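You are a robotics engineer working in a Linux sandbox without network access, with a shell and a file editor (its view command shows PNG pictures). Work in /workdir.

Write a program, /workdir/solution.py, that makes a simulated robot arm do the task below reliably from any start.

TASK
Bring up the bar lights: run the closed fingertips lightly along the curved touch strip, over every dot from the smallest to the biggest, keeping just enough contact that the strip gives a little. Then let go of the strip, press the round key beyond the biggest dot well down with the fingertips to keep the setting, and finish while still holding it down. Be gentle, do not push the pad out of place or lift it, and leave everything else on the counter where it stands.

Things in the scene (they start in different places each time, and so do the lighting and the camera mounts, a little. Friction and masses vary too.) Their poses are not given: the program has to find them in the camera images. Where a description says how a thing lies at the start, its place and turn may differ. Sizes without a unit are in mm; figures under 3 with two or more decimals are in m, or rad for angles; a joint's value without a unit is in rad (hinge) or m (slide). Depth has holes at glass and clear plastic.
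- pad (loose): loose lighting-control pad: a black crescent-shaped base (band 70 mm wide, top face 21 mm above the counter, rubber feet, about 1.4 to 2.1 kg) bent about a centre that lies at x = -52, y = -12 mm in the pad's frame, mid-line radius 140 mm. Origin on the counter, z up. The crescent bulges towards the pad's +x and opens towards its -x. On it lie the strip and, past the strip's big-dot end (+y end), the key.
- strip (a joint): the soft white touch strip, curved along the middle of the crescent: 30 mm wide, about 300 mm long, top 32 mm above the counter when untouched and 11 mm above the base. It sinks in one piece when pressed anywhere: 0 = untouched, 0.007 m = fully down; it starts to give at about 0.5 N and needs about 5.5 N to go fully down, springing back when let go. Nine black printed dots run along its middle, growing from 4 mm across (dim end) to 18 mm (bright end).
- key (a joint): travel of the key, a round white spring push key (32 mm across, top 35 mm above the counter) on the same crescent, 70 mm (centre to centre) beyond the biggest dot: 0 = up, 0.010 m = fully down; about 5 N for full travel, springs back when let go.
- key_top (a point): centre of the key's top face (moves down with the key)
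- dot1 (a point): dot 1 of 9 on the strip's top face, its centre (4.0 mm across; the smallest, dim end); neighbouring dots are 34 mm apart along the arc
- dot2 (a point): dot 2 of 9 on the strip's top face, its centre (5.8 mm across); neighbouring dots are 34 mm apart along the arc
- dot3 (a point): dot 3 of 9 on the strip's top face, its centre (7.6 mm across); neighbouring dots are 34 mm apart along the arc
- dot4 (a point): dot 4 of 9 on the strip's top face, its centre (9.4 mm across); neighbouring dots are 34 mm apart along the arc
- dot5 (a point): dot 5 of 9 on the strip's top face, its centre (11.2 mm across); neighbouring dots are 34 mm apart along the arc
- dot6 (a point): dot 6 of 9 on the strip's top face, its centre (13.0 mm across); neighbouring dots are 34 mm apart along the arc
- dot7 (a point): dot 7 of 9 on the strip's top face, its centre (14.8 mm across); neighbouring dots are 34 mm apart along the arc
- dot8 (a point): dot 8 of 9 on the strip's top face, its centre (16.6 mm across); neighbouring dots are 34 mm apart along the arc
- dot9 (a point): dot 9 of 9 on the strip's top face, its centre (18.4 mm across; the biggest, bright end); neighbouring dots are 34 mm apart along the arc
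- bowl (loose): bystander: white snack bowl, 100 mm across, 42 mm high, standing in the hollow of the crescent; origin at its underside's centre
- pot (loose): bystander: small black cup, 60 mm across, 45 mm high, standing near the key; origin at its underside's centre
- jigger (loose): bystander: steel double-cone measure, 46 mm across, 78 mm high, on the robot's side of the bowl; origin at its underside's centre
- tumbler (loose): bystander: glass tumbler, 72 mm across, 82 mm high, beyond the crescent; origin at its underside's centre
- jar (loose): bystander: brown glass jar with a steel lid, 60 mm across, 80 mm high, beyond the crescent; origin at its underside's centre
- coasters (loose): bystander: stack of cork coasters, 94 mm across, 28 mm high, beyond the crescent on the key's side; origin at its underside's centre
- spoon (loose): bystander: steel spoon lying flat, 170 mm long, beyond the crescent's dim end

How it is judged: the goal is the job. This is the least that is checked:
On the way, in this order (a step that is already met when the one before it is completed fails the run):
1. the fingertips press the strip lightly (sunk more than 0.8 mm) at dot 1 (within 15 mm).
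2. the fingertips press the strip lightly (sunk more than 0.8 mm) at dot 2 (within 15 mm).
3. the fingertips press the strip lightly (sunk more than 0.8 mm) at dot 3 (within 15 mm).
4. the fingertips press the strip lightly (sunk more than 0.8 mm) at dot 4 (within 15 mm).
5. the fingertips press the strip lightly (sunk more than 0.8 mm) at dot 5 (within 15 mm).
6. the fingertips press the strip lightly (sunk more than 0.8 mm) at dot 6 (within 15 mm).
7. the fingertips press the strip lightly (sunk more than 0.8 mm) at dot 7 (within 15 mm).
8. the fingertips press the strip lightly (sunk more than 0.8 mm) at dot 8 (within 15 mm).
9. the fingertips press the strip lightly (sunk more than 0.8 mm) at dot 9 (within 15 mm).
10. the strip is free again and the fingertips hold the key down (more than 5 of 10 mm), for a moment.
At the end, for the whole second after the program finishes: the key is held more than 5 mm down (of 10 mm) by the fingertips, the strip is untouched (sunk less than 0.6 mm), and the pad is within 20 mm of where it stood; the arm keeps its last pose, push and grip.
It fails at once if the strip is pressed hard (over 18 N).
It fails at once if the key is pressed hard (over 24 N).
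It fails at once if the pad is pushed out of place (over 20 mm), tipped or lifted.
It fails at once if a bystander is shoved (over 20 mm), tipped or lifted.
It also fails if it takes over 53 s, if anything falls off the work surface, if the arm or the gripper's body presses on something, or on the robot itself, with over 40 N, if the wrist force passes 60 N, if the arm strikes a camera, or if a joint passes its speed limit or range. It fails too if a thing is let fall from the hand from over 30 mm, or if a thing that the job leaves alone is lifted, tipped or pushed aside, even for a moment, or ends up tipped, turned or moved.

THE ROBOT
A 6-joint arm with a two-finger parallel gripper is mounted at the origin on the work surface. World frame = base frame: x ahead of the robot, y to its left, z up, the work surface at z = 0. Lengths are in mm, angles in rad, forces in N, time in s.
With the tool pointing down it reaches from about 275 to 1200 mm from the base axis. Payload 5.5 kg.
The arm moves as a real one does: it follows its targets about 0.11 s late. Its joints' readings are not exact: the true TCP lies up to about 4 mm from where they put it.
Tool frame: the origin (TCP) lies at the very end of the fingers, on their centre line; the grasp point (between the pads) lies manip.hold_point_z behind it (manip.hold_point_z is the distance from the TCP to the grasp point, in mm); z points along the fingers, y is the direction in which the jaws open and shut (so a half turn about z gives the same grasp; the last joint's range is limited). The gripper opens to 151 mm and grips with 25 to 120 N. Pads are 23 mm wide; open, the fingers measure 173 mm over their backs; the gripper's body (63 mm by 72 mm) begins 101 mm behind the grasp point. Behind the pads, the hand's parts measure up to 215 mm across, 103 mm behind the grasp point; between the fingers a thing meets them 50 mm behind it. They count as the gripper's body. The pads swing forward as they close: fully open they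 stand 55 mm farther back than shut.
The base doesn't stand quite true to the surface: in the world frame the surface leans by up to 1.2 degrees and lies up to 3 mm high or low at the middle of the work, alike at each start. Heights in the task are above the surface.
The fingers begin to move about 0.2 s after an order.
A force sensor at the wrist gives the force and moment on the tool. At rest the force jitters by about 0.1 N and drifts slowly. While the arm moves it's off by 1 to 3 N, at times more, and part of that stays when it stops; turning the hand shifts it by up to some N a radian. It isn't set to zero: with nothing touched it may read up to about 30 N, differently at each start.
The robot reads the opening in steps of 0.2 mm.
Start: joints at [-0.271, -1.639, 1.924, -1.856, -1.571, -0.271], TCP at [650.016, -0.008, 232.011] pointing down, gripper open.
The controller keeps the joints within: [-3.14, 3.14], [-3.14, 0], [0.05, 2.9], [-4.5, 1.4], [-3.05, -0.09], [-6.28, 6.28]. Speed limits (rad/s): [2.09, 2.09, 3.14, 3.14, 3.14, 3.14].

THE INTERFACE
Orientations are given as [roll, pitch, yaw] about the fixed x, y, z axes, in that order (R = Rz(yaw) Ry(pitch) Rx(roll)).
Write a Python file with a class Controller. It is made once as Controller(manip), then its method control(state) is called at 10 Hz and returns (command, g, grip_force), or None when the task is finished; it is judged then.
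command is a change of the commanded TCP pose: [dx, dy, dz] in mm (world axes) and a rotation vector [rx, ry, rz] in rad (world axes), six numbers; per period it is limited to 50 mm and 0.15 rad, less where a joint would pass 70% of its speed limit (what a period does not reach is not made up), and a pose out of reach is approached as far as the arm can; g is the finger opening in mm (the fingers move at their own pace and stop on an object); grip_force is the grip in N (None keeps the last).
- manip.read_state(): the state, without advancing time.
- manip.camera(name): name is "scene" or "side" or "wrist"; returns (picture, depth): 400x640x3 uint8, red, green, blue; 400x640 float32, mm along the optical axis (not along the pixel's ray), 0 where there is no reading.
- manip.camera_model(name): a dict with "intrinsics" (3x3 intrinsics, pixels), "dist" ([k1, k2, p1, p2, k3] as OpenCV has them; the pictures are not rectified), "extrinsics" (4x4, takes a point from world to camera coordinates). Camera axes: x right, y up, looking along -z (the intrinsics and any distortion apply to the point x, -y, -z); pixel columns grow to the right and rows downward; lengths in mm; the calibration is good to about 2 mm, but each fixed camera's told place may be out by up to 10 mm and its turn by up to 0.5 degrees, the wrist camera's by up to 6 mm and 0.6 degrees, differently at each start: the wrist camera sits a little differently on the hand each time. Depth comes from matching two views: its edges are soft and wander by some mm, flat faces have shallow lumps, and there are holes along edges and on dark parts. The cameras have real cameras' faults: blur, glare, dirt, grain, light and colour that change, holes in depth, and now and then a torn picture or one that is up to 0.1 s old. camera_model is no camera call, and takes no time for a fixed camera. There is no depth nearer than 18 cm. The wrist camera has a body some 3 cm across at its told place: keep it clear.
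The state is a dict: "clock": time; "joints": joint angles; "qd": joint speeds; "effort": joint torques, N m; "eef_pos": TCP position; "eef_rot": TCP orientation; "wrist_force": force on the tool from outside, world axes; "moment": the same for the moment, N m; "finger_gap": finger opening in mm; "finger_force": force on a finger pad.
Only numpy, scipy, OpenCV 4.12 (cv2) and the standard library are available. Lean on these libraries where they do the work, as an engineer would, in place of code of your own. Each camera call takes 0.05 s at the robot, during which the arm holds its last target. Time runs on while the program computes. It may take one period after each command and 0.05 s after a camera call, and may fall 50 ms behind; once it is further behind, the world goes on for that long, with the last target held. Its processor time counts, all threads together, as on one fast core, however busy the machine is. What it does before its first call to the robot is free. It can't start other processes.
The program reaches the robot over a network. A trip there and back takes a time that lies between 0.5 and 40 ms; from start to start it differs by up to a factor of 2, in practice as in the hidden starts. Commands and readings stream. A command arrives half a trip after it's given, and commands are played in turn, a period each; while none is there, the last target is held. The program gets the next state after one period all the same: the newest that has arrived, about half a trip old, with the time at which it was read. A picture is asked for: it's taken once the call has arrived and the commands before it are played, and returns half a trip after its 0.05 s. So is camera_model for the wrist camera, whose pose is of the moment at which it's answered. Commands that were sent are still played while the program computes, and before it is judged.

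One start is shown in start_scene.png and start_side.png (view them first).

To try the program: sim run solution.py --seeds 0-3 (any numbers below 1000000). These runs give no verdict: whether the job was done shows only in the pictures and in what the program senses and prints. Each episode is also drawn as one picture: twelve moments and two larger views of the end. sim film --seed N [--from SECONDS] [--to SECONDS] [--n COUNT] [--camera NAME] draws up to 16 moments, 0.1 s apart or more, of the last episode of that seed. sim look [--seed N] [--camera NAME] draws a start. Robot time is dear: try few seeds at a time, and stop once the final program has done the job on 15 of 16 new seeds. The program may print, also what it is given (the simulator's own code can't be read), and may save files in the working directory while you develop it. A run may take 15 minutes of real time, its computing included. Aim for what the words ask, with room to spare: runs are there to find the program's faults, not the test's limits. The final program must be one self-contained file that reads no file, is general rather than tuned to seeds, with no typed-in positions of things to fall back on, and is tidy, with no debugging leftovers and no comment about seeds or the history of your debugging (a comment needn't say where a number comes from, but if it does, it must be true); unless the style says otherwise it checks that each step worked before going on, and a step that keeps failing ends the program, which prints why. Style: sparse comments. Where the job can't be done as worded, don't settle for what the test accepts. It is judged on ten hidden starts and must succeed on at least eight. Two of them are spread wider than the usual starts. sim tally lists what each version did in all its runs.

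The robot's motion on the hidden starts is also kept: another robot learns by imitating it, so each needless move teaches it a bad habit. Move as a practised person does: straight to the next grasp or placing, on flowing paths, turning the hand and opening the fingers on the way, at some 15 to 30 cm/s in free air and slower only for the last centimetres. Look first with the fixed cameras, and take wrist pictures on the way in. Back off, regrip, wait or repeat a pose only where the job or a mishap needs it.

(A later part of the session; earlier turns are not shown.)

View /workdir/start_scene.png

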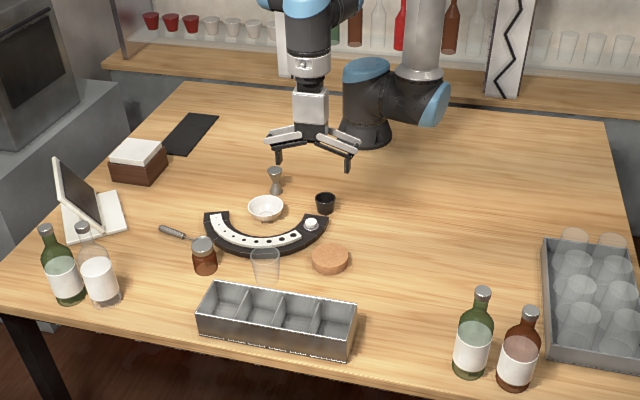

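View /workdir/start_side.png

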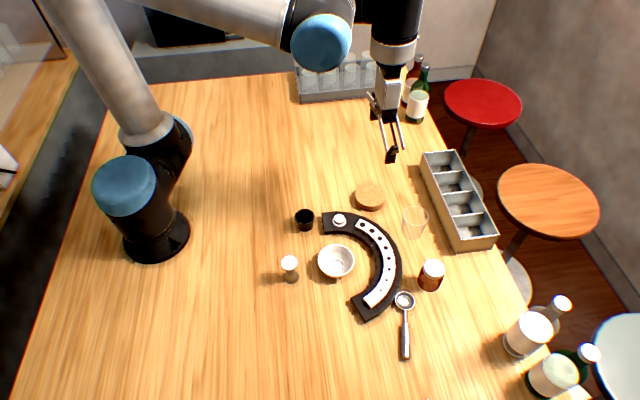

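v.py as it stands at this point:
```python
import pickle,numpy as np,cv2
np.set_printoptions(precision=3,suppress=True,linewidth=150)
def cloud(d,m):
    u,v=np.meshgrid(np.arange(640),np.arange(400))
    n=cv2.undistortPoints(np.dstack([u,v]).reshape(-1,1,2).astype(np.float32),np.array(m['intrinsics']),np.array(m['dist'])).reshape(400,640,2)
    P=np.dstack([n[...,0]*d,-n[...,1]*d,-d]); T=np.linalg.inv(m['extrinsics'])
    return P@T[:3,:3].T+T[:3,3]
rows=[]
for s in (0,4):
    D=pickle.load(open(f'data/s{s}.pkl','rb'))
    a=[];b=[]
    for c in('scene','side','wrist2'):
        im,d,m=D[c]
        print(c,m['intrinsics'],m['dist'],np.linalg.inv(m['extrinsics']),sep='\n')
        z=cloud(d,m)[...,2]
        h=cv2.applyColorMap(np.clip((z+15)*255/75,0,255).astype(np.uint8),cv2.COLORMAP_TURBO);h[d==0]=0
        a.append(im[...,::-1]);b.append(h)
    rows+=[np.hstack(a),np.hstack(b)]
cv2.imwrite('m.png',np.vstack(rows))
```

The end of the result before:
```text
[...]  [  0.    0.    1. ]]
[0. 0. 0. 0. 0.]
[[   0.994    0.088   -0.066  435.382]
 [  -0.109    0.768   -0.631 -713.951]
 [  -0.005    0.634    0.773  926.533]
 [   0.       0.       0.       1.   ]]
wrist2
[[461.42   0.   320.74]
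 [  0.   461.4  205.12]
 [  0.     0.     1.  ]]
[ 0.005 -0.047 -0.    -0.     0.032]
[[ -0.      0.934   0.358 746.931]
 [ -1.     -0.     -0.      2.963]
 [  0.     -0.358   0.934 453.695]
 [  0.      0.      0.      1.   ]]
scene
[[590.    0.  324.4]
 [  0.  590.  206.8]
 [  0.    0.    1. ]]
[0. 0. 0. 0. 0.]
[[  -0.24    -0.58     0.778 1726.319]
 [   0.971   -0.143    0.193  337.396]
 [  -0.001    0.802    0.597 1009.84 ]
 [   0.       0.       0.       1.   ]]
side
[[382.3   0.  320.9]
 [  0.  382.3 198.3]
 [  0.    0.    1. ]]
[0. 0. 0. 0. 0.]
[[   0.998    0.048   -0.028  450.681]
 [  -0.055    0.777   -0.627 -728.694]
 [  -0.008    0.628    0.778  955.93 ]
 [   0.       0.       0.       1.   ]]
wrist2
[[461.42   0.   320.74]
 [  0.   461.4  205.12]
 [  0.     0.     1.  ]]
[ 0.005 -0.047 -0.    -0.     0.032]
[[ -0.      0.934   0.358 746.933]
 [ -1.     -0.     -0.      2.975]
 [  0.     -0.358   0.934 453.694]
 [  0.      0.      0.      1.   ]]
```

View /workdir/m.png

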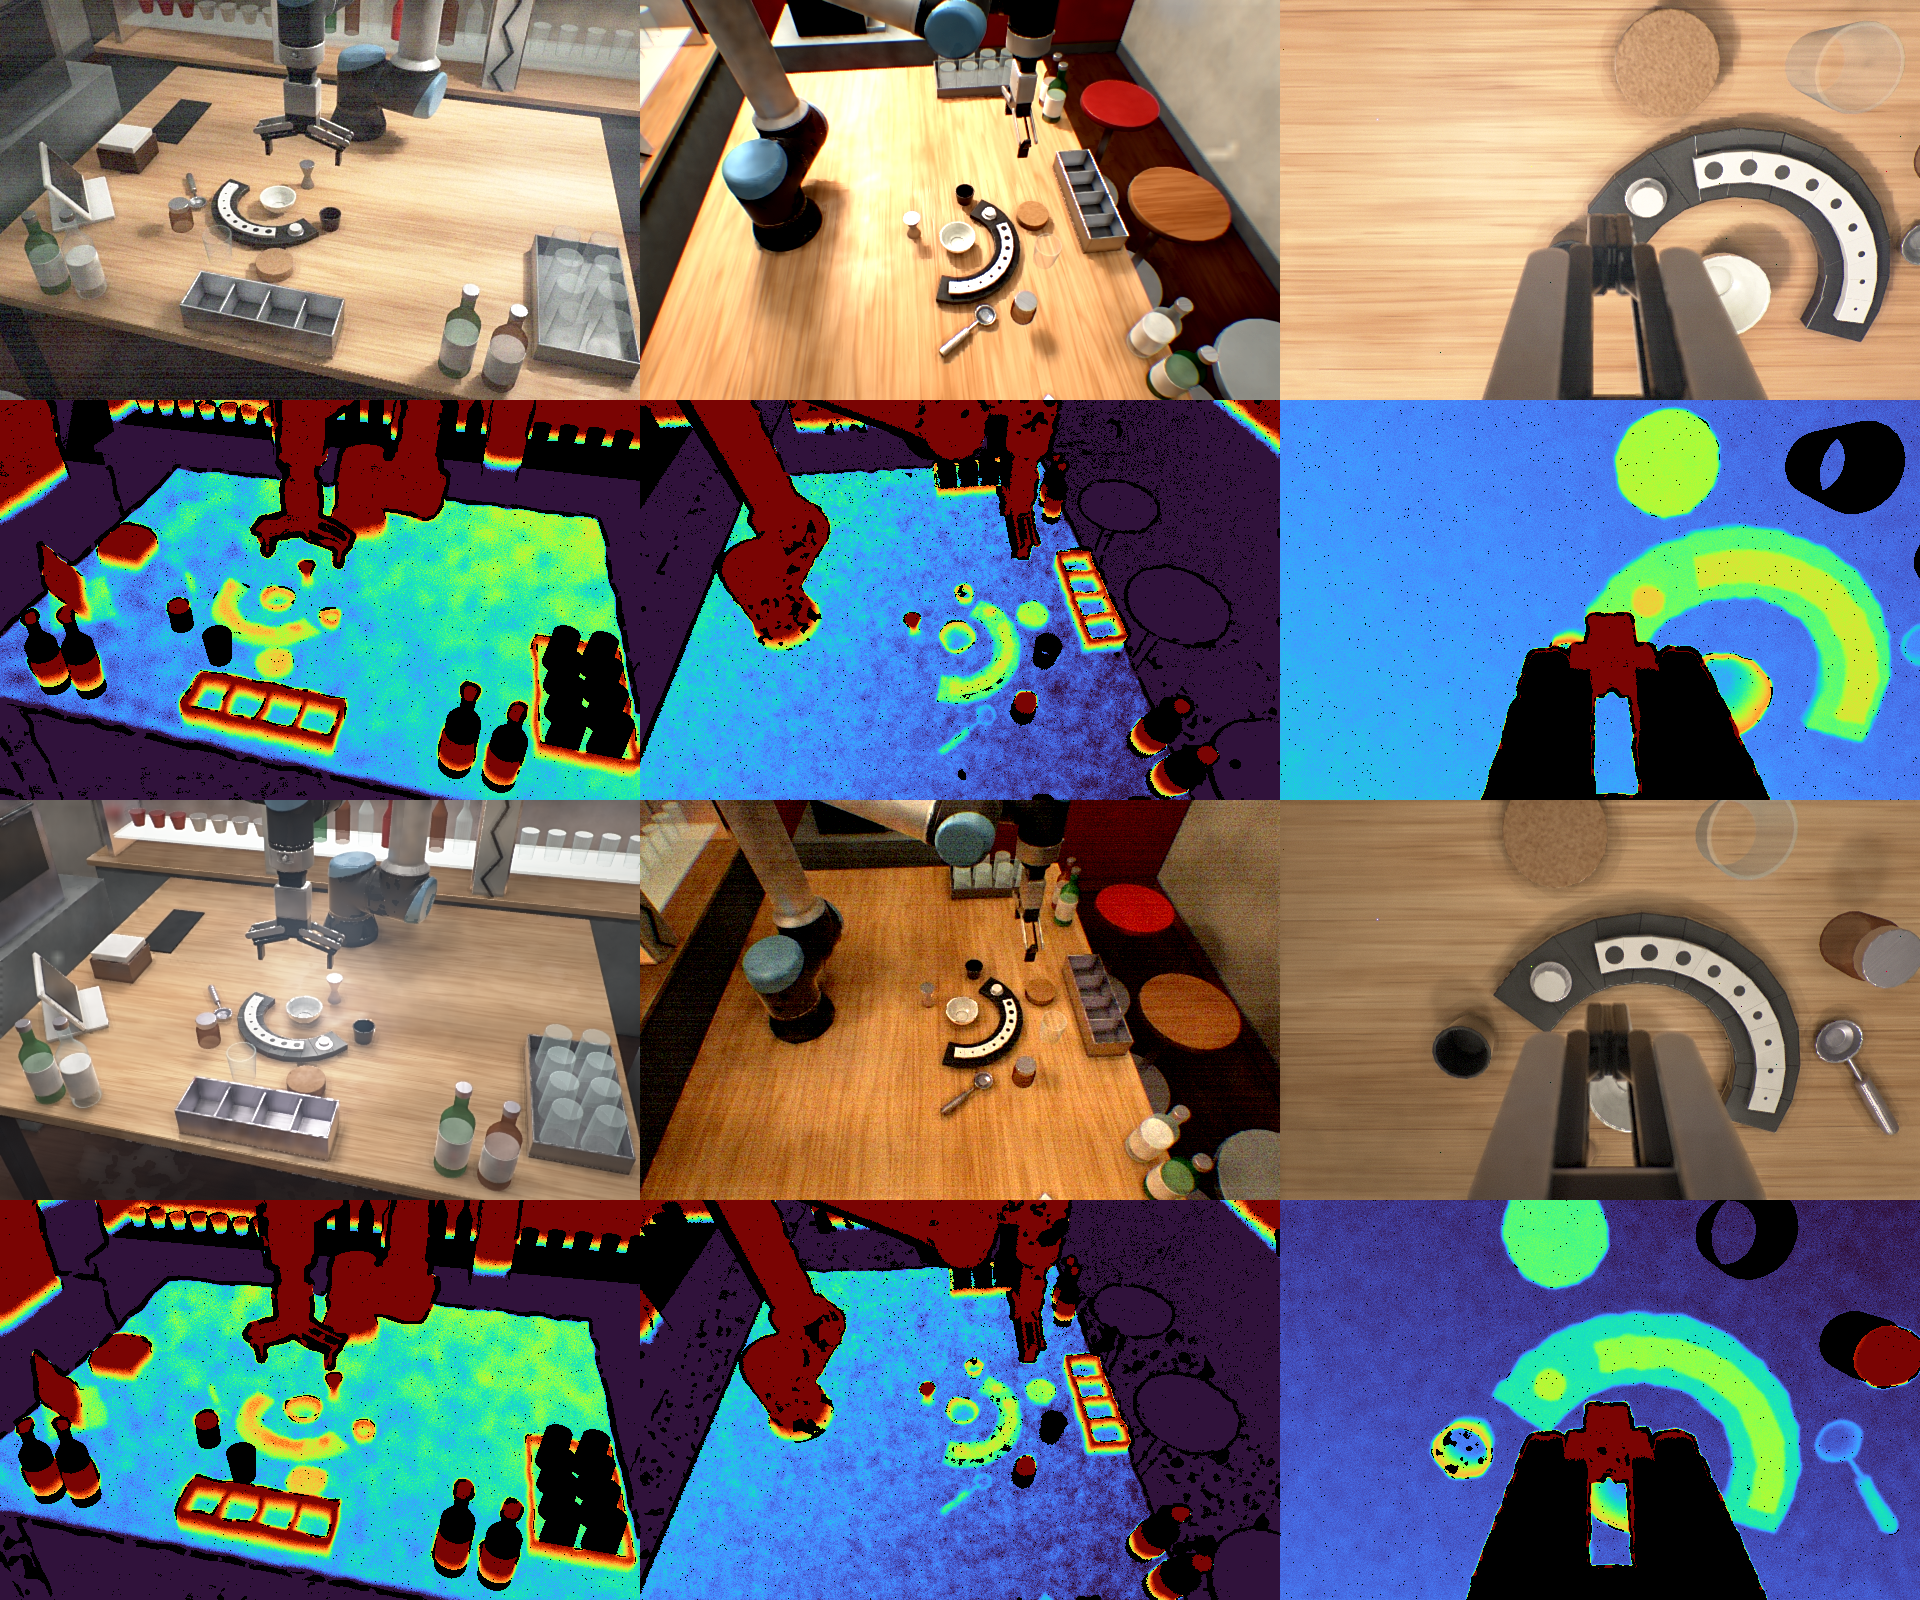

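```bash
cd /workdir; cat > v2.py <<'E'
exec(open('v.py').read().split('rows=[]')[0])
a=[];b=[];c=[]
for s in range(6):
    D=pickle.load(open(f'data/s{s}.pkl','rb'))
    im,d,m=D['wrist2']; P=cloud(d,m)-D['st2']['eef_pos']
    sl=np.s_[185:285,280:380]
    a.append(cv2.resize(im[sl][...,::-1],None,fx=3.2,fy=3.2,interpolation=0))
    h=cv2.applyColorMap(np.clip((d-180)*255/80,0,255).astype(np.uint8),cv2.COLORMAP_TURBO);h[d==0]=0
    b.append(cv2.resize(h[sl],None,fx=3.2,fy=3.2,interpolation=0))
    c.append(cv2.resize(im[...,::-1],(320,200)))
    mk=(d>0)&(d<270); v,u=np.nonzero(mk); v0=v.min(); uc=int(u[v<v0+10].mean())
    print(s,v0,uc)
    for r in list(range(v0-2,v0+12))+list(range(v0+12,v0+40,4)):
        q=P[r,uc-15:uc+15][d[r,uc-15:uc+15]>0]
        ys=P[r][mk[r]][:,1]
        if len(q) and s in(0,1,4): print('  ',r,len(q),np.median(q,0),np.median(d[r,uc-15:uc+15]),(ys.min().round(1),ys.max().round(1)) if len(ys) else '')
cv2.imwrite('m.png',np.vstack([np.hstack(a),np.hstack(b),np.hstack(c)]))
E
python3 v2.py
```

View /workdir/m.png

View /workdir/pics/film_6_3.png

```text
0 215 329
   213 7 [ -62.73    -5.457 -173.746] 0.0 
   215 4 [ -6.466   1.749 -31.21 ] 0.0 (np.float64(-10.6), np.float64(6.9))
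   216 24 [ 3.736 -2.348 -4.842] 242.30298 (np.float64(-11.4), np.float64(8.4))
   217 30 [ 5.874 -1.03   1.711] 238.00374 (np.float64(-11.9), np.float64(8.9))
   218 30 [ 7.302 -0.942  6.478] 233.04192 (np.float64(-11.5), np.float64(9.4))
   219 30 [ 7.749 -0.909  8.853] 230.66382 (np.float64(-11.3), np.float64(10.1))
   220 30 [ 7.853 -0.89  10.386] 229.19592 (np.float64(-12.5), np.float64(10.1))
   221 30 [ 7.779 -0.868 11.487] 228.19446 (np.float64(-12.3), np.float64(10.2))
   222 30 [ 8.024 -0.845 13.316] 226.39954 (np.float64(-12.0), np.float64(9.1))
   223 30 [ 7.893 -0.832 14.256] 225.56804 (np.float64(-14.6), np.float64(9.2))
   224 30 [ 7.987 -0.824 15.71 ] 224.1766 (np.float64(-14.2), np.float64(9.3))
   225 30 [ 8.007 -0.794 16.973] 222.99081 (np.float64(-13.8), np.float64(9.3))
   226 30 [ 8.116 -0.765 18.424] 221.59753 (np.float64(-13.2), np.float64(8.3))
   227 29 [ 8.079 -0.537 19.533] 220.56895 (np.float64(-12.8), np.float64(8.3))
   231 30 [ 8.131 -0.677 24.308] 216.0989 (np.float64(-13.8), np.float64(8.1))
   235 30 [ 8.023 -0.594 28.548] 212.17949 (np.float64(-13.1), np.float64(8.7))
   239 30 [ 7.625 -0.535 32.005] 209.09479 (np.float64(-13.6), np.float64(8.9))
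   243 30 [ 7.379 -0.486 35.665] 205.76572 (np.float64(-11.7), np.float64(9.3))
   247 30 [ 6.854 -0.463 38.621] 203.19443 (np.float64(-18.7), np.float64(19.4))
   251 30 [ 5.922 -0.469 40.67 ] 201.61623 (np.float64(-32.6), np.float64(33.9))
1 213 318
   213 11 [  1.113   9.922 -15.62 ] 0.0 (np.float64(-5.0), np.float64(13.9))
   214 16 [ 6.313  8.33  -1.334] 237.49158 (np.float64(-6.2), np.float64(14.1))
   215 26 [7.383 5.226 2.659] 235.13907 (np.float64(-6.6), np.float64(15.6))
   216 30 [7.902 4.637 5.263] 233.93262 (np.float64(-7.1), np.float64(16.3))
   217 30 [8.134 4.622 7.149] 232.08875 (np.float64(-8.2), np.float64(15.5))
   218 30 [8.22  4.609 8.668] 230.64005 (np.float64(-7.7), np.float64(15.1))
   219 29 [ 8.363  4.855 10.297] 228.84767 (np.float64(-7.4), np.float64(14.9))
   220 30 [ 8.3    4.592 11.427] 228.0362 (np.float64(-7.2), np.float64(16.1))
   221 30 [ 8.341  4.582 12.789] 226.75003 (np.float64(-8.6), np.float64(15.7))
   222 29 [ 8.521  4.823 14.47 ] 225.0272 (np.float64(-8.2), np.float64(15.4))
   223 30 [ 8.272  4.567 15.128] 224.59029 (np.float64(-7.7), np.float64(15.4))
   224 30 [ 8.214  4.568 16.217] 223.5942 (np.float64(-7.4), np.float64(15.4))
   225 30 [ 8.362  4.559 17.775] 222.08698 (np.float64(-7.2), np.float64(15.5))
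   229 30 [ 8.428  4.529 22.657] 217.5056 (np.float64(-7.1), np.float64(14.8))
   233 30 [ 8.241  4.505 26.792] 213.71243 (np.float64(-6.6), np.float64(14.7))
   237 30 [ 7.754  4.473 30.126] 210.77377 (np.float64(-8.1), np.float64(14.1))
   241 28 [ 8.261  4.662 35.43 ] 205.36044 (np.float64(-7.4), np.float64(18.7))
   245 24 [ 8.121  5.754 39.2  ] 201.96751 (np.float64(-28.3), np.float64(22.3))
   249 30 [ 6.568  4.434 39.995] 201.98639 (np.float64(-31.3), np.float64(41.4))
2 216 328
3 208 327
4 205 326
   203 1 [ -61.901    0.818 -197.697] 0.0 
   204 3 [ -3.052   8.321 -40.584] 0.0 
   205 6 [  2.744   3.512 -23.775] 0.0 (np.float64(6.7), np.float64(7.8))
   206 24 [ 9.731  0.9   -4.091] 241.89284 (np.float64(-8.8), np.float64(9.3))
   207 30 [ 9.895  0.513 -2.227] 240.22855 (np.float64(-10.5), np.float64(9.9))
   208 30 [10.695  0.545  1.249] 236.69608 (np.float64(-11.6), np.float64(9.8))
   209 30 [10.655  0.566  2.551] 235.495 (np.float64(-11.0), np.float64(9.8))
   210 30 [10.852  0.581  4.43 ] 233.6708 (np.float64(-10.5), np.float64(9.0))
   211 30 [10.872  0.602  5.849] 232.33829 (np.float64(-11.5), np.float64(9.8))
   212 30 [10.835  0.614  7.111] 231.173 (np.float64(-11.1), np.float64(9.9))
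   213 30 [10.891  0.619  8.589] 229.77359 (np.float64(-9.7), np.float64(9.8))
   214 30 [10.768  0.629  9.608] 228.86693 (np.float64(-10.7), np.float64(9.7))
   215 30 [10.719  0.649 10.798] 227.77277 (np.float64(-10.5), np.float64(10.7))
   216 30 [10.957  0.66  12.675] 225.93588 (np.float64(-10.4), np.float64(10.3))
   217 30 [10.973  0.669 13.993] 224.69977 (np.float64(-10.0), np.float64(10.1))
   221 30 [10.921  0.724 18.858] 220.17645 (np.float64(-10.7), np.float64(9.8))
   225 30 [11.213  0.767 24.319] 214.97354 (np.float64(-11.0), np.float64(10.9))
   229 30 [11.25   0.829 28.981] 210.60892 (np.float64(-13.4), np.float64(10.2))
   233 29 [10.721  0.59  32.221] 207.64122 (np.float64(-42.4), np.float64(17.2))
   237 30 [ 9.622  0.831 34.115] 206.3992 (np.float64(-37.6), np.float64(31.5))
   241 30 [ 7.871  0.823 34.595] 206.57843 (np.float64(-32.9), np.float64(32.8))
5 198 329
```

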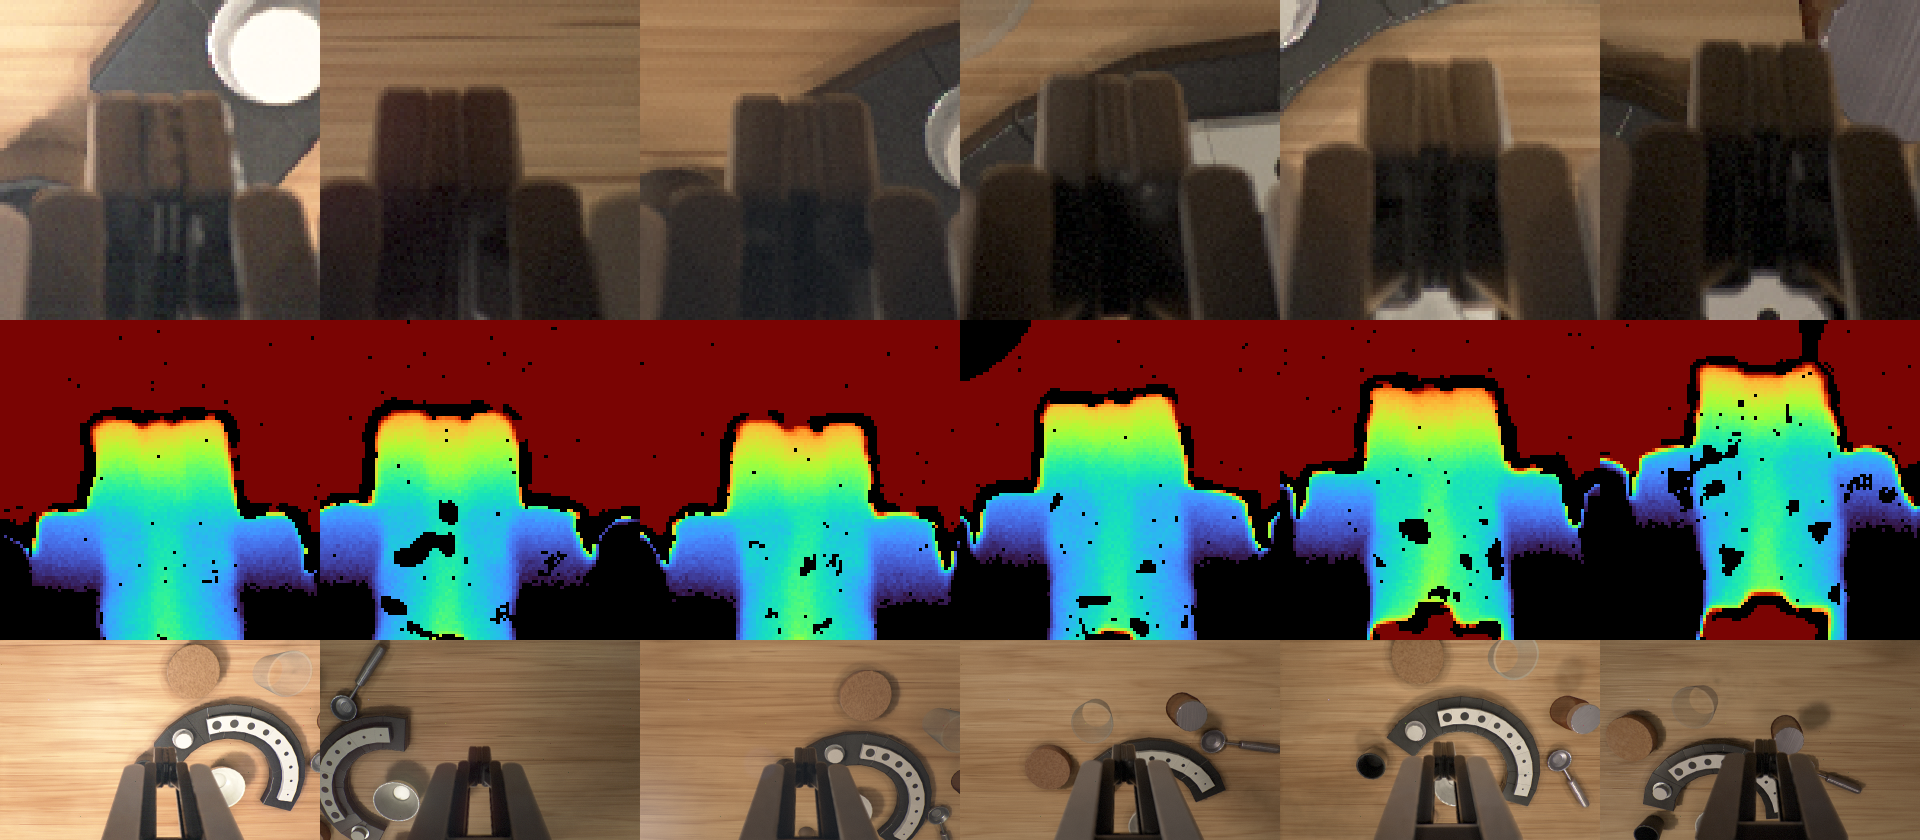

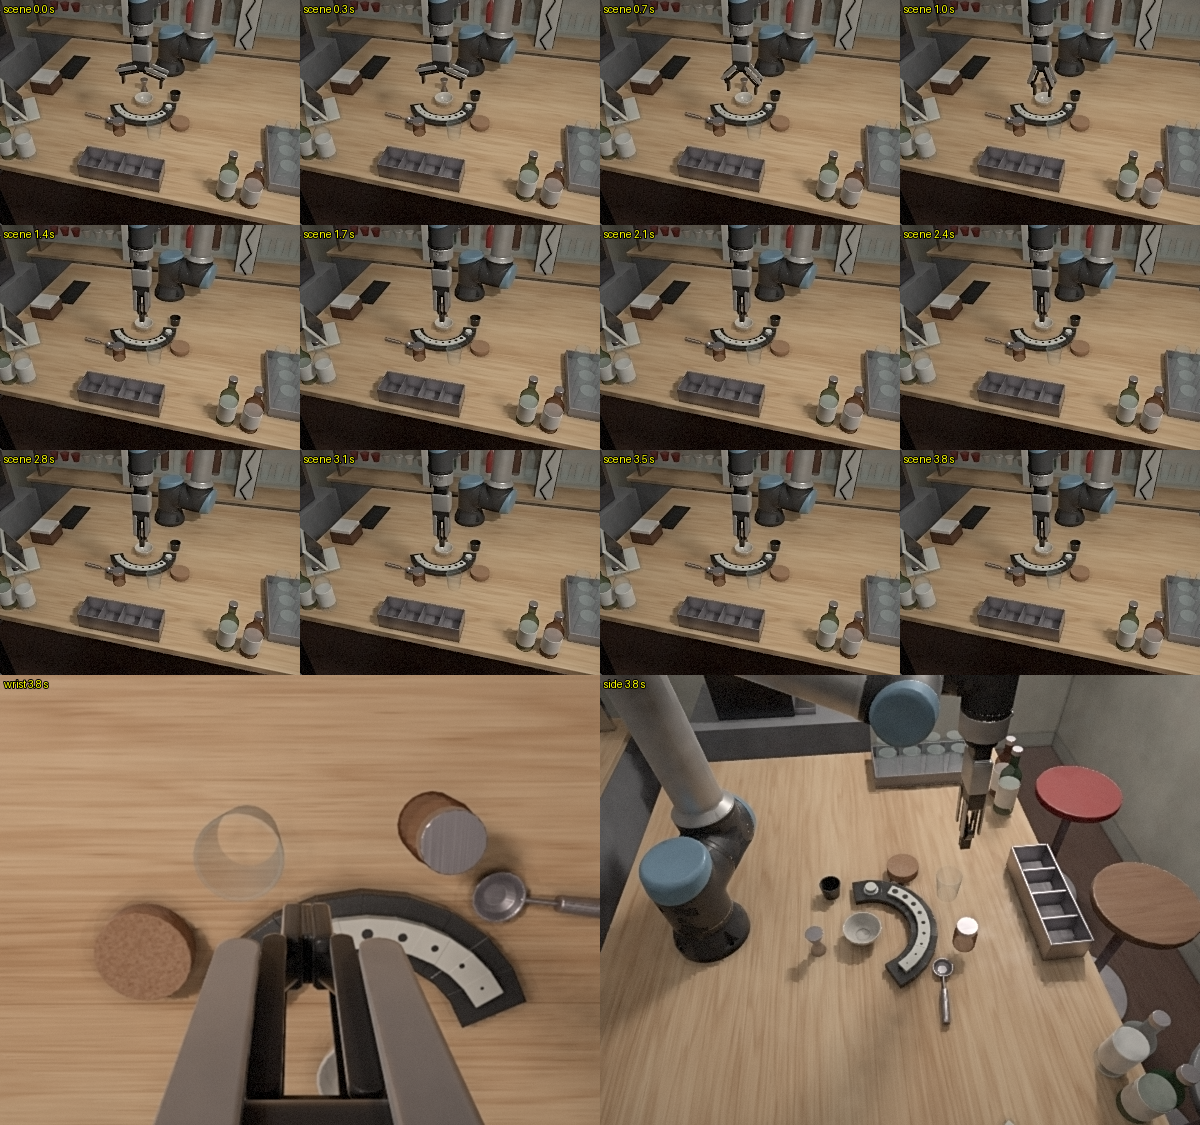

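```bash
cd /workdir; cat > v3.py <<'E'
exec(open('v.py').read().split('rows=[]')[0])
def plane(P,d):
    q=P[::4,::4][(d[::4,::4]>0)]; q=q[abs(q[:,2])<45]
    A=np.c_[q[:,0]-600,q[:,1],np.ones(len(q))]; c=np.array([0,0,np.median(q[:,2])])
    for t in (20,12,8,6,6):
        k=abs(A@c-q[:,2])<t; c=np.linalg.lstsq(A[k],q[k,2],rcond=None)[0]
    return c,(A@c-q[:,2])[k].std()
o=[]
for s in range(6):
    D=pickle.load(open(f'data/s{s}.pkl','rb'))
    for cam in('scene','side','wrist','wrist2'):
        im,d,m=D[cam];P=cloud(d,m);c,sd=plane(P,d)
        print(s,cam,np.degrees(c[:2]),c[2].round(1),sd.round(2))
    if s in(0,4):
        H=P[...,2]-(P[...,0]-600)*c[0]-P[...,1]*c[1]-c[2];H[d==0]=-9
        X,Y=np.meshgrid(np.arange(780,380,-.5),np.arange(150,-330,-.5),indexing='ij')
        Q=np.dstack([X,Y,(X-600)*c[0]+Y*c[1]+c[2]+32]);E=np.array(m['extrinsics'])
        C=(Q@E[:3,:3].T+E[:3,3])*[1,-1,-1]
        uv=cv2.projectPoints(C.reshape(-1,3),np.zeros(3),np.zeros(3),np.array(m['intrinsics']),np.array(m['dist']))[0].reshape(*X.shape,2).astype(np.float32)
        h=cv2.remap(H.astype(np.float32),uv,None,0)
        print(np.histogram(h,np.arange(17,39))[0])
        o.append(np.hstack([cv2.remap(im[...,::-1],uv,None,1),cv2.applyColorMap(np.clip((h+5)*255/45,0,255).astype(np.uint8),cv2.COLORMAP_TURBO)]))
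cv2.imwrite('m.png',np.vstack(o))
E
python3 v3.py
```

View /workdir/m.png

```text
0 scene [-0.656  0.634] 4.7 2.89
0 side [-0.765  0.481] -4.2 2.41
0 wrist [-0.726  0.606] -2.3 1.1
0 wrist2 [-0.679  0.614] -2.3 1.04
[ 1862  3331 11240 24679 19122  6336  2377  2067  2358  5360 10798 10000  4749  7171 14316 11638  3564  1788  1105   651   633]
1 scene [-0.272  0.547] -12.8 2.81
1 side [-0.544  0.19 ] -15.1 2.42
1 wrist [-0.749  0.333] -3.9 1.07
1 wrist2 [-0.749  0.337] -3.9 1.08
2 scene [-0.359  0.73 ] -13.2 2.89
2 side [0.067 0.449] 1.4 2.47
2 wrist [-0.595 -0.164] -4.5 1.05
2 wrist2 [-0.586 -0.168] -4.5 1.03
3 scene [-0.242  0.1  ] -7.6 2.88
3 side [-0.225 -0.193] -8.8 2.38
3 wrist [-0.8    0.395] -3.4 1.09
3 wrist2 [-0.736  0.403] -3.5 1.02
4 scene [-0.626  0.274] 7.1 2.9
4 side [-0.558  0.512] -3.9 2.44
4 wrist [-0.798  0.265] -10.3 1.15
4 wrist2 [-0.744  0.28 ] -10.4 1.06
[ 2600  3694 10468 24016 22979  8702  2713  1722  1929  4104  9050  9400  4745  6079 13539 12161  4481  1689  1255   591   561]
5 scene [-0.566  0.049] 7.5 2.81
5 side [-0.22  0.54] -0.3 2.42
5 wrist [-0.603  0.086] -7.3 1.06
5 wrist2 [-0.563  0.078] -7.3 1.0
```

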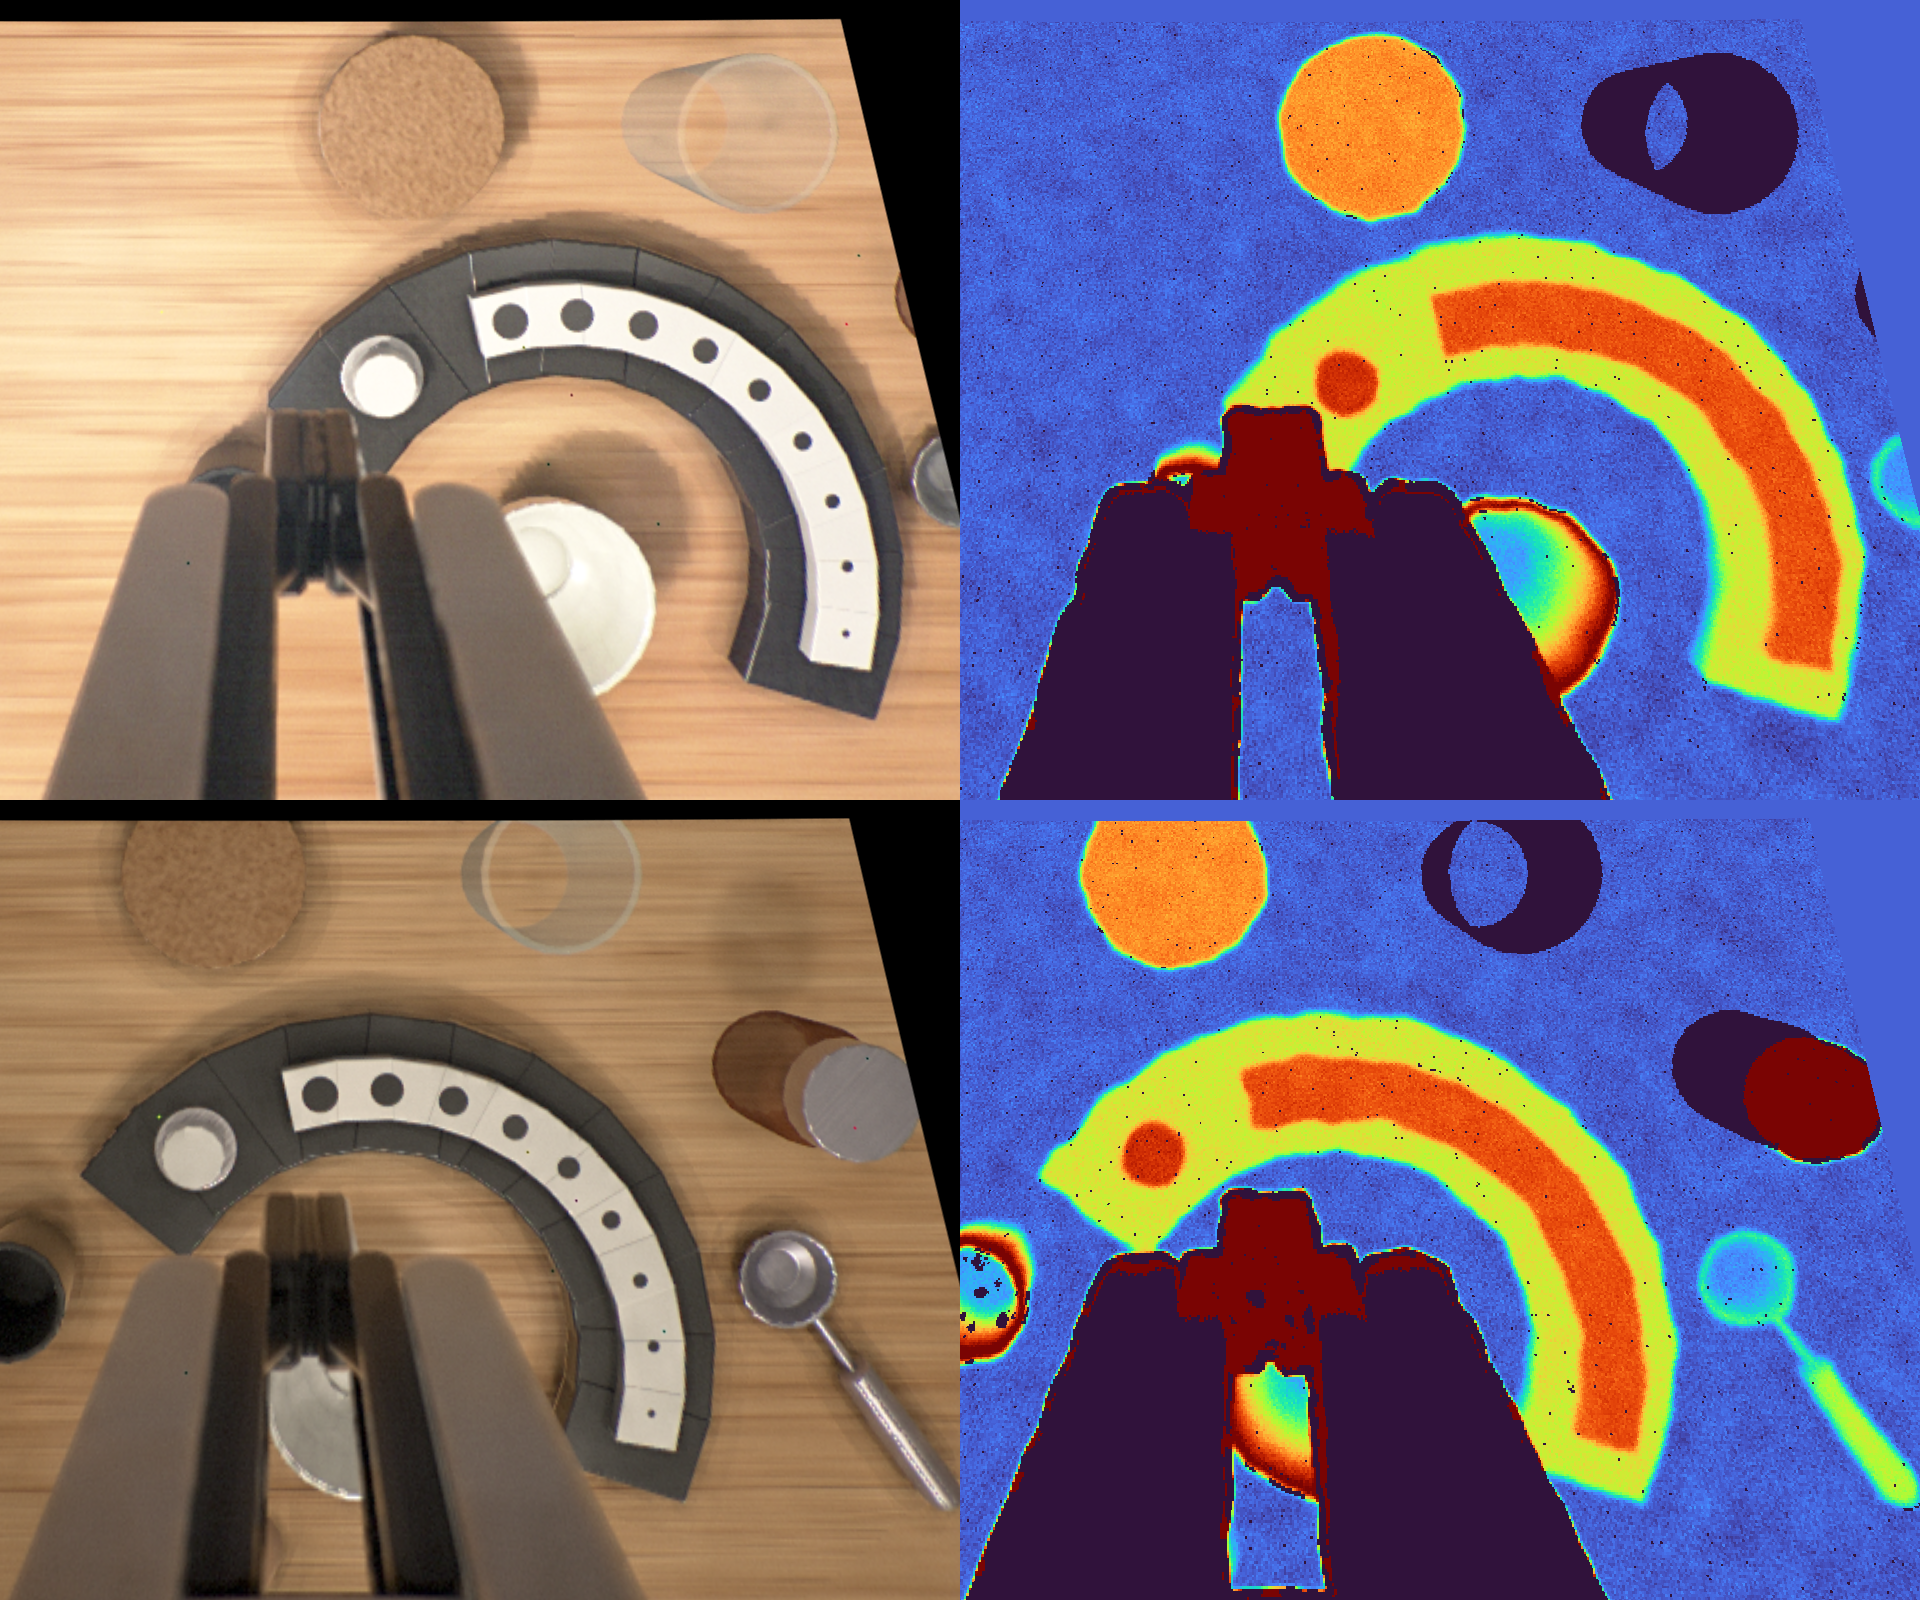

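```bash
cd /workdir; cat > solution.py <<'E'
"""Stroke the lighting pad's strip from dim to bright, then hold its key down. Units: mm, rad, N, s."""
from dataclasses import dataclass

import cv2
import numpy as np
from scipy.optimize import least_squares
from scipy.spatial.transform import Rotation

cv2.setNumThreads(1)

PERIOD = 0.1
GRIP = 30.0
UP = np.array([0.0, 0.0, 1.0])

# Places on the pad are arc lengths along its mid-line, counted from the middle dot.
RADIUS = 140.0
DOT_PITCH = 34.0
DOT_ARCS = DOT_PITCH * np.arange(-4, 5)
DOT_SIZES = np.linspace(4.0, 18.4, 9)
KEY_ARC = DOT_ARCS[-1] + 70.0
BASE_ARCS = (DOT_ARCS[0] - 35.0, KEY_ARC + 35.0)
STRIP_END = 150.0
BASE_TOP, STRIP_TOP, KEY_TOP = 21.0, 32.0, 35.0
STRIP_PRELOAD, STRIP_RATE = 0.5, 5.0 / 7.0
FINGER_HALF_WIDTH = 11.5

STROKE_SINK = 3.0
KEY_SINK = 8.0
TRAVEL_SPEED, STROKE_SPEED, TOUCH_SPEED = 260.0, 70.0, 14.0
TURN_SPEED = 1.2


class StepFailed(Exception):
    pass


def level(plane, xy):
    return xy @ plane[:2] + plane[2]


def heading(angle):
    return np.stack([np.cos(angle), np.sin(angle)], axis=-1)


def wrap(angle):
    return (angle + np.pi) % (2 * np.pi) - np.pi


def tool_pose(state):
    pose = np.eye(4)
    pose[:3, :3] = Rotation.from_euler("xyz", state["eef_rot"]).as_matrix()
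    pose[:3, 3] = state["eef_pos"]
    return pose


@dataclass
class Pad:
    centre: np.ndarray
    yaw: float
    counter: np.ndarray = None

    def point(self, arc, height, outward=0.0):
        xy = self.centre + (RADIUS + outward) * heading(self.yaw + arc / RADIUS)
        return np.concatenate([xy, (level(self.counter, xy) + height)[..., None]], axis=-1)

    def arc_and_outward(self, xy):
        x, y = np.moveaxis(xy - self.centre, -1, 0)
        return RADIUS * wrap(np.arctan2(y, x) - self.yaw), np.hypot(x, y) - RADIUS


class View:
    """A rectified picture with its world points and their heights over the counter."""

    def __init__(self, picture, depth, model, pose):
        lens, dist = np.asarray(model["intrinsics"], float), np.asarray(model["dist"], float)
        maps = cv2.initUndistortRectifyMap(lens, dist, None, lens, depth.shape[::-1], cv2.CV_32FC1)
        self.grey = cv2.remap(cv2.cvtColor(picture, cv2.COLOR_RGB2GRAY), *maps, cv2.INTER_LINEAR)
        depth = cv2.remap(depth, *maps, cv2.INTER_NEAREST)
        depth[depth <= 0] = np.nan
        self.eye = pose[:3, 3]
        pixel_to_ray = pose[:3, :3] @ np.diag([1, -1, -1]) @ np.linalg.inv(lens)
        self.ray_to_pixel = np.linalg.inv(pixel_to_ray)
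        v, u = np.indices(depth.shape, np.float32, sparse=True)
        rows = np.c_[pixel_to_ray, self.eye].astype(np.float32)
        self.points = cv2.merge([(a * u + b * v + c) * depth + d for a, b, c, d in rows])
        self.counter = self.fit_counter()
        self.height = self.points @ np.float32([*-self.counter[:2], 1]) - np.float32(self.counter[2])

    def fit_counter(self):
        points = self.points[::5, ::5].reshape(-1, 3).astype(float)
        points = points[np.abs(points[:, 2]) < 45]
        if len(points) < 300:
            return np.full(3, np.nan)
        design, z = np.c_[points[:, :2], np.ones(len(points))], points[:, 2]
        plane = np.array([0, 0, np.percentile(z, 30, method="nearest")])
        for band in (14, 10, 7, 5, 5):
            flat = np.abs(design @ plane - z) < band
            plane = np.linalg.lstsq(design[flat], z[flat], rcond=None)[0]
        return plane

    def from_above(self, image, height, corner, step, size):
        """Resample onto a grid (columns along x, rows along y) at a height over the counter."""
        slope_x, slope_y, _ = self.counter
        origin = np.r_[corner, level(self.counter, corner) + height] - self.eye
        warp = self.ray_to_pixel @ np.c_[[step, 0, step * slope_x], [0, step, step * slope_y], origin]
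        return cv2.warpPerspective(image.astype(np.float32), warp, size, borderValue=np.nan,
                                   flags=cv2.INTER_LINEAR | cv2.WARP_INVERSE_MAP)

    def height_at(self, points, low, high):
        """Median of the heights seen towards these points that lie between low and high."""
        pixels = (points - self.eye) @ self.ray_to_pixel.T
        pixels = (pixels[None, :, :2] / pixels[None, :, 2:]).astype(np.float32)
        seen = cv2.remap(self.height, pixels, None, cv2.INTER_NEAREST, borderValue=np.nan)
        seen = seen[(seen > low) & (seen < high)]
        return float(np.median(seen)) if len(seen) >= 20 else np.nan


def pad_templates(yaw, step, reach):
    """The relief and the shading of a pad seen from above, as zero-mean patterns of unit weight."""
    span = step * np.arange(-reach, reach + 1)
    arc, outward = Pad(np.zeros(2), yaw).arc_and_outward(np.dstack(np.meshgrid(span, span)))
    outside = np.maximum.reduce([np.abs(outward) - 35, BASE_ARCS[0] - arc, arc - BASE_ARCS[1]])
    base = outside < 0
    white = (np.abs(outward) < 15) & (np.abs(arc) < STRIP_END) | (np.hypot(arc - KEY_ARC, outward) < 18)
    pairs = (base, ~base & (outside < 22)), (white, base & ~white)
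    return [np.float32(plus / plus.sum() - minus / minus.sum()) for plus, minus in pairs]


def find_pad(views):
    """Search the whole reach of the arm for the crescent; None if nothing looks like it."""
    corner, step, size, reach = np.array([-100.0, -1000.0]), 6.0, (256, 336), 33
    layers = []
    for view in views:
        height = view.from_above(view.height, BASE_TOP, corner, step, size)
        shade = np.log(view.from_above(view.grey, STRIP_TOP - 4, corner, step, size) + 20)
        shade -= np.nanmedian(shade[np.abs(height) < 8]) - 0.4
        relief = np.clip(height / BASE_TOP, 0, 1) - 0.5
        layer = np.dstack([relief, np.clip(shade, -0.5, 0.5)])
        layers.append(np.nan_to_num(layer) * (height < 50)[..., None])
    features = np.mean(layers, axis=0, dtype=np.float32)

    def match(yaw, shrink, image, origin):
        template = np.dstack(pad_templates(yaw, step * shrink, reach // shrink))
        _, score, _, place = cv2.minMaxLoc(cv2.matchTemplate(image, template, cv2.TM_CCORR))
        return score, yaw, origin + shrink * (np.array(place) + reach // shrink)

    halved = cv2.pyrDown(features)
    _, yaw, cell = max(match(yaw, 2, halved, 0) for yaw in np.radians(np.arange(-180, 180, 8)))
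    low, high = np.maximum(cell - reach - 6, 0), cell + reach + 7
    window = features[low[1]:high[1], low[0]:high[0]]
    score, yaw, cell = max(match(yaw + turn, 1, window, low) for turn in np.radians(np.arange(-10, 11)))
    return Pad(corner + step * cell, wrap(yaw)) if score > 0.6 else None


def find_spots(view, pad, top):
    """Centres and diameters of the round dark spots on the strip."""
    step, size = 0.8, 500
    corner = pad.centre - step * size / 2
    grey = cv2.GaussianBlur(view.from_above(view.grey, top, corner, step, (size, size)), None, 0.8)
    height = view.from_above(view.height, top, corner, step, (size, size))
    grey = np.nan_to_num(grey).astype(np.uint8)
    white = cv2.morphologyEx(grey, cv2.MORPH_DILATE, np.ones((27, 27), np.uint8))
    _, _, stats, centres = cv2.connectedComponentsWithStats(np.uint8(grey < 0.68 * white))
    spots = []
    for (x, y, w, h, area), centre in zip(stats[1:], centres[1:]):
        xy, diameter = corner + step * centre, step * np.sqrt(4 * area / np.pi)
        is_round = abs(w - h) <= 1 + 0.15 * w and area > 0.62 * w * h
        if is_round and 2.5 < diameter < 22 and abs(pad.arc_and_outward(xy)[1]) < 35:
            around = height[max(y - 3, 0):y + h + 3, max(x - 3, 0):x + w + 3]
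            if np.mean(np.abs(around - top) < 4) > 0.35:
                spots.append([*xy, diameter])
    return np.reshape(spots, (-1, 3))


def fit_dots(view, pad, top):
    """Refine the pad's pose on its dots, told apart by their sizes; None if they do not fit."""
    spots = find_spots(view, pad, top)
    if len(spots) < 4:
        return None
    arcs = pad.arc_and_outward(spots[:, :2])[0]
    shift = DOT_PITCH / (2 * np.pi) * np.angle(np.exp(2j * np.pi * arcs / DOT_PITCH).sum())
    order = np.rint((arcs - shift - DOT_ARCS[0]) / DOT_PITCH)
    by_size = (spots[:, 2] - DOT_SIZES[0]) / (DOT_SIZES[1] - DOT_SIZES[0])
    arcs = DOT_ARCS[0] + DOT_PITCH * (order + np.rint(np.median(by_size - order)))

    def misfit(pose):
        return (pose[:2] + RADIUS * heading(pose[2] + arcs / RADIUS) - spots[:, :2]).ravel()

    fit = least_squares(misfit, [*pad.centre, pad.yaw], loss="soft_l1", f_scale=0.5, x_scale=[1, 1, 1 / RADIUS])
    if np.sum(np.linalg.norm(fit.fun.reshape(-1, 2), axis=1) < 1.5) < max(4, 0.7 * len(spots)):
        return None
    return Pad(fit.x[:2], fit.x[2], view.counter)


def strip_sink(view, pad):
    """How far the strip stands below its rest, measured against the base beside it; NaN if unseen."""
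    pad = Pad(pad.centre, pad.yaw, view.counter)
    arcs = np.arange(DOT_ARCS[0], DOT_ARCS[-1])
    strip = np.vstack([pad.point(arcs, STRIP_TOP - 2, outward) for outward in (-7, -3, 0, 3, 7)])
    base = np.vstack([pad.point(arcs, BASE_TOP, outward) for outward in (-28, -25, 25, 28)])
    gap = view.height_at(strip, BASE_TOP + 2, STRIP_TOP + 4) - view.height_at(base, BASE_TOP - 3, BASE_TOP + 3)
    return STRIP_TOP - BASE_TOP - gap


def fingertip_offset(view, tool):
    """Where the wrist camera sees the TCP of the shut fingers, in the tool frame; None if unseen."""
    u, v, w = view.ray_to_pixel @ (tool[:3, 3] + FINGER_HALF_WIDTH * tool[:3, 0] - view.eye)
    left, top = int(u / w) - 50, int(v / w) - 30
    x, y, z = np.moveaxis((view.points[top:top + 80, left:left + 100] - tool[:3, 3]) @ tool[:3, :3], -1, 0)
    finger = (np.abs(x - FINGER_HALF_WIDTH) < 14) & (np.abs(y) < 24) & (z < 16)
    columns = np.flatnonzero((finger & (z > -18)).sum(axis=0) >= 4)
    if len(columns) < 25:
        return None
    end = np.median(finger[:, columns].argmax(axis=0))
    face = finger & (np.abs(np.arange(len(finger)) - end - 11) < 7)[:, None]
    if face.sum() < 150:
        return None
    face_x, middle_y = np.median(x[face]), np.percentile(y[face], [3, 97]).mean()
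    # Depth is missing along the outline, so the finger's end lies just beyond the last reading.
    ray = np.linalg.solve(view.ray_to_pixel, [left + columns.mean(), top + end - 2, 1]) @ tool[:3, :3]
    eye = (view.eye - tool[:3, 3]) @ tool[:3, :3]
    return np.array([face_x - FINGER_HALF_WIDTH, middle_y, eye[2] + ray[2] * (face_x - eye[0]) / ray[0]])
E
cat > t1.py <<'E'
import pickle,time,numpy as np
src=open('solution.py').read().replace("    return Pad(corner + step * cell","    print('score',round(score,2),end=' ')\n    return Pad(corner + step * cell").replace("    def misfit","    print('   size-order',by_size-order)\n    def misfit")
exec(src)
np.set_printoptions(precision=2,suppress=True,linewidth=150)
for s in range(6):
    D=pickle.load(open(f'data/s{s}.pkl','rb'))
    t=time.process_time()
    V={c:View(*D[c],np.linalg.inv(D[c][2]['extrinsics'])) for c in('scene','side','wrist','wrist2')}
    t1=time.process_time()
    p=find_pad([V['scene'],V['side']]);t2=time.process_time()
    print(s,p.centre,np.degrees(p.yaw),round((t1-t)/4,3),round(t2-t1,3))
    for c in('scene','side'):
        q=find_pad([V[c]]);print('  ',c,q.centre,np.degrees(q.yaw))
    for c in('wrist','wrist2'):
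        t=time.process_time();q=fit_dots(V[c],p,32)
        if q: print('  ',c,q.centre,np.degrees(q.yaw).round(2),'sink',round(strip_sink(V[c],q),2),round(time.process_time()-t,3))
    o=fingertip_offset(V['wrist2'],tool_pose(D['st2']));print('   tip',o,'level',level(V['wrist2'].counter,np.array([650,0]))+o[2])
E
python3 t1.py
```

```text
score 1.24 0 [ 482. -130.] -41.999999999999986 0.008 0.115
score 1.23    scene [ 476. -124.] -43.0
score 1.45    side [ 482. -130.] -41.999999999999986
   size-order [-0.09 -0.37 -0.13 -0.04 -0.27 -0.18 -0.17 -0.42]
   wrist [ 482.88 -134.36] -43.03 sink -0.07 0.012
   size-order [-0.26 -0.41 -0.4  -0.18 -0.04 -0.31 -0.28 -0.22 -0.43]
   wrist2 [ 482.9  -134.45] -42.95 sink -0.04 0.01
   tip [-3.47  1.47 -2.91] level -5.8174863095124465
score 0.99 1 [470. 194.] 57.000000000000014 0.007 0.106
score 0.98    scene [464. 194.] 55.99999999999998
score 1.06    side [470. 200.] 53.000000000000014
   size-order [-0.28 -0.09 -0.21 -0.03 -0.06]
   wrist [460.05 196.79] 55.61 sink -0.1 0.01
   size-order [-0.35 -0.01 -0.27 -0.06 -0.06 -0.26 -0.35]
   wrist2 [460.13 197.14] 55.41 sink -0.02 0.01
   tip [-3.05 -3.94 -2.56] level -7.107579164099294
score 1.1 2 [ 434. -100.] -62.000000000000014 0.007 0.117
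score 1.19    scene [ 428. -100.] -63.0
score 1.35    side [ 440. -106.] -63.0
   size-order [0.82 0.92 1.07 1.04 0.65 0.85 0.99 0.8  0.85]
   wrist2 [ 423.73 -115.64] -63.83 sink 0.02 0.01
   tip [-4.79  1.13 -2.33] level -7.369456486758779
score 1.22 3 [416. -58.] 0.9999999999999887 0.006 0.123
score 1.12    scene [416. -58.] 0.9999999999999887
score 1.33    side [416. -58.] 0.9999999999999887
   size-order [ 0.02  0.1  -0.06  0.04  0.1  -0.13  0.    0.17  0.03]
   wrist [409.5  -62.08] 0.65 sink -0.18 0.01
   tip [-0.14  0.09 -4.25] level -8.35459645234409
score 1.09 4 [494. -34.] -43.0 0.005 0.113
score 0.86    scene [494. -34.] -43.0
score 1.31    side [494. -34.] -43.0
   size-order [ 0.18 -0.35 -0.27 -0.21 -0.04 -0.18  0.    0.03 -0.07]
   wrist [495.75 -37.29] -43.93 sink 0.04 0.009
   size-order [ 0.14 -0.35 -0.24 -0.11  0.02 -0.24 -0.04  0.01 -0.12]
   wrist2 [495.69 -37.29] -43.93 sink -0.04 0.009
   tip [-0.53  0.29  3.8 ] level -7.197034282120869
score 0.93 5 [404.  98.] -20.999999999999993 0.005 0.116
score 1.22    scene [404.  92.] -20.000000000000004
score 0.9    side [398. 104.] -18.0
   size-order [-0.22  0.1  -0.15 -0.03  0.08 -0.17 -0.04  0.08]
   wrist [401.28  96.36] -21.31 sink -0.03 0.01
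   size-order [-0.18 -0.06  0.05 -0.18]
   wrist2 [401.37  95.66] -21.47 sink 0.21 0.01
   tip [3.4  2.19 0.76] level -7.0717604046494085
```

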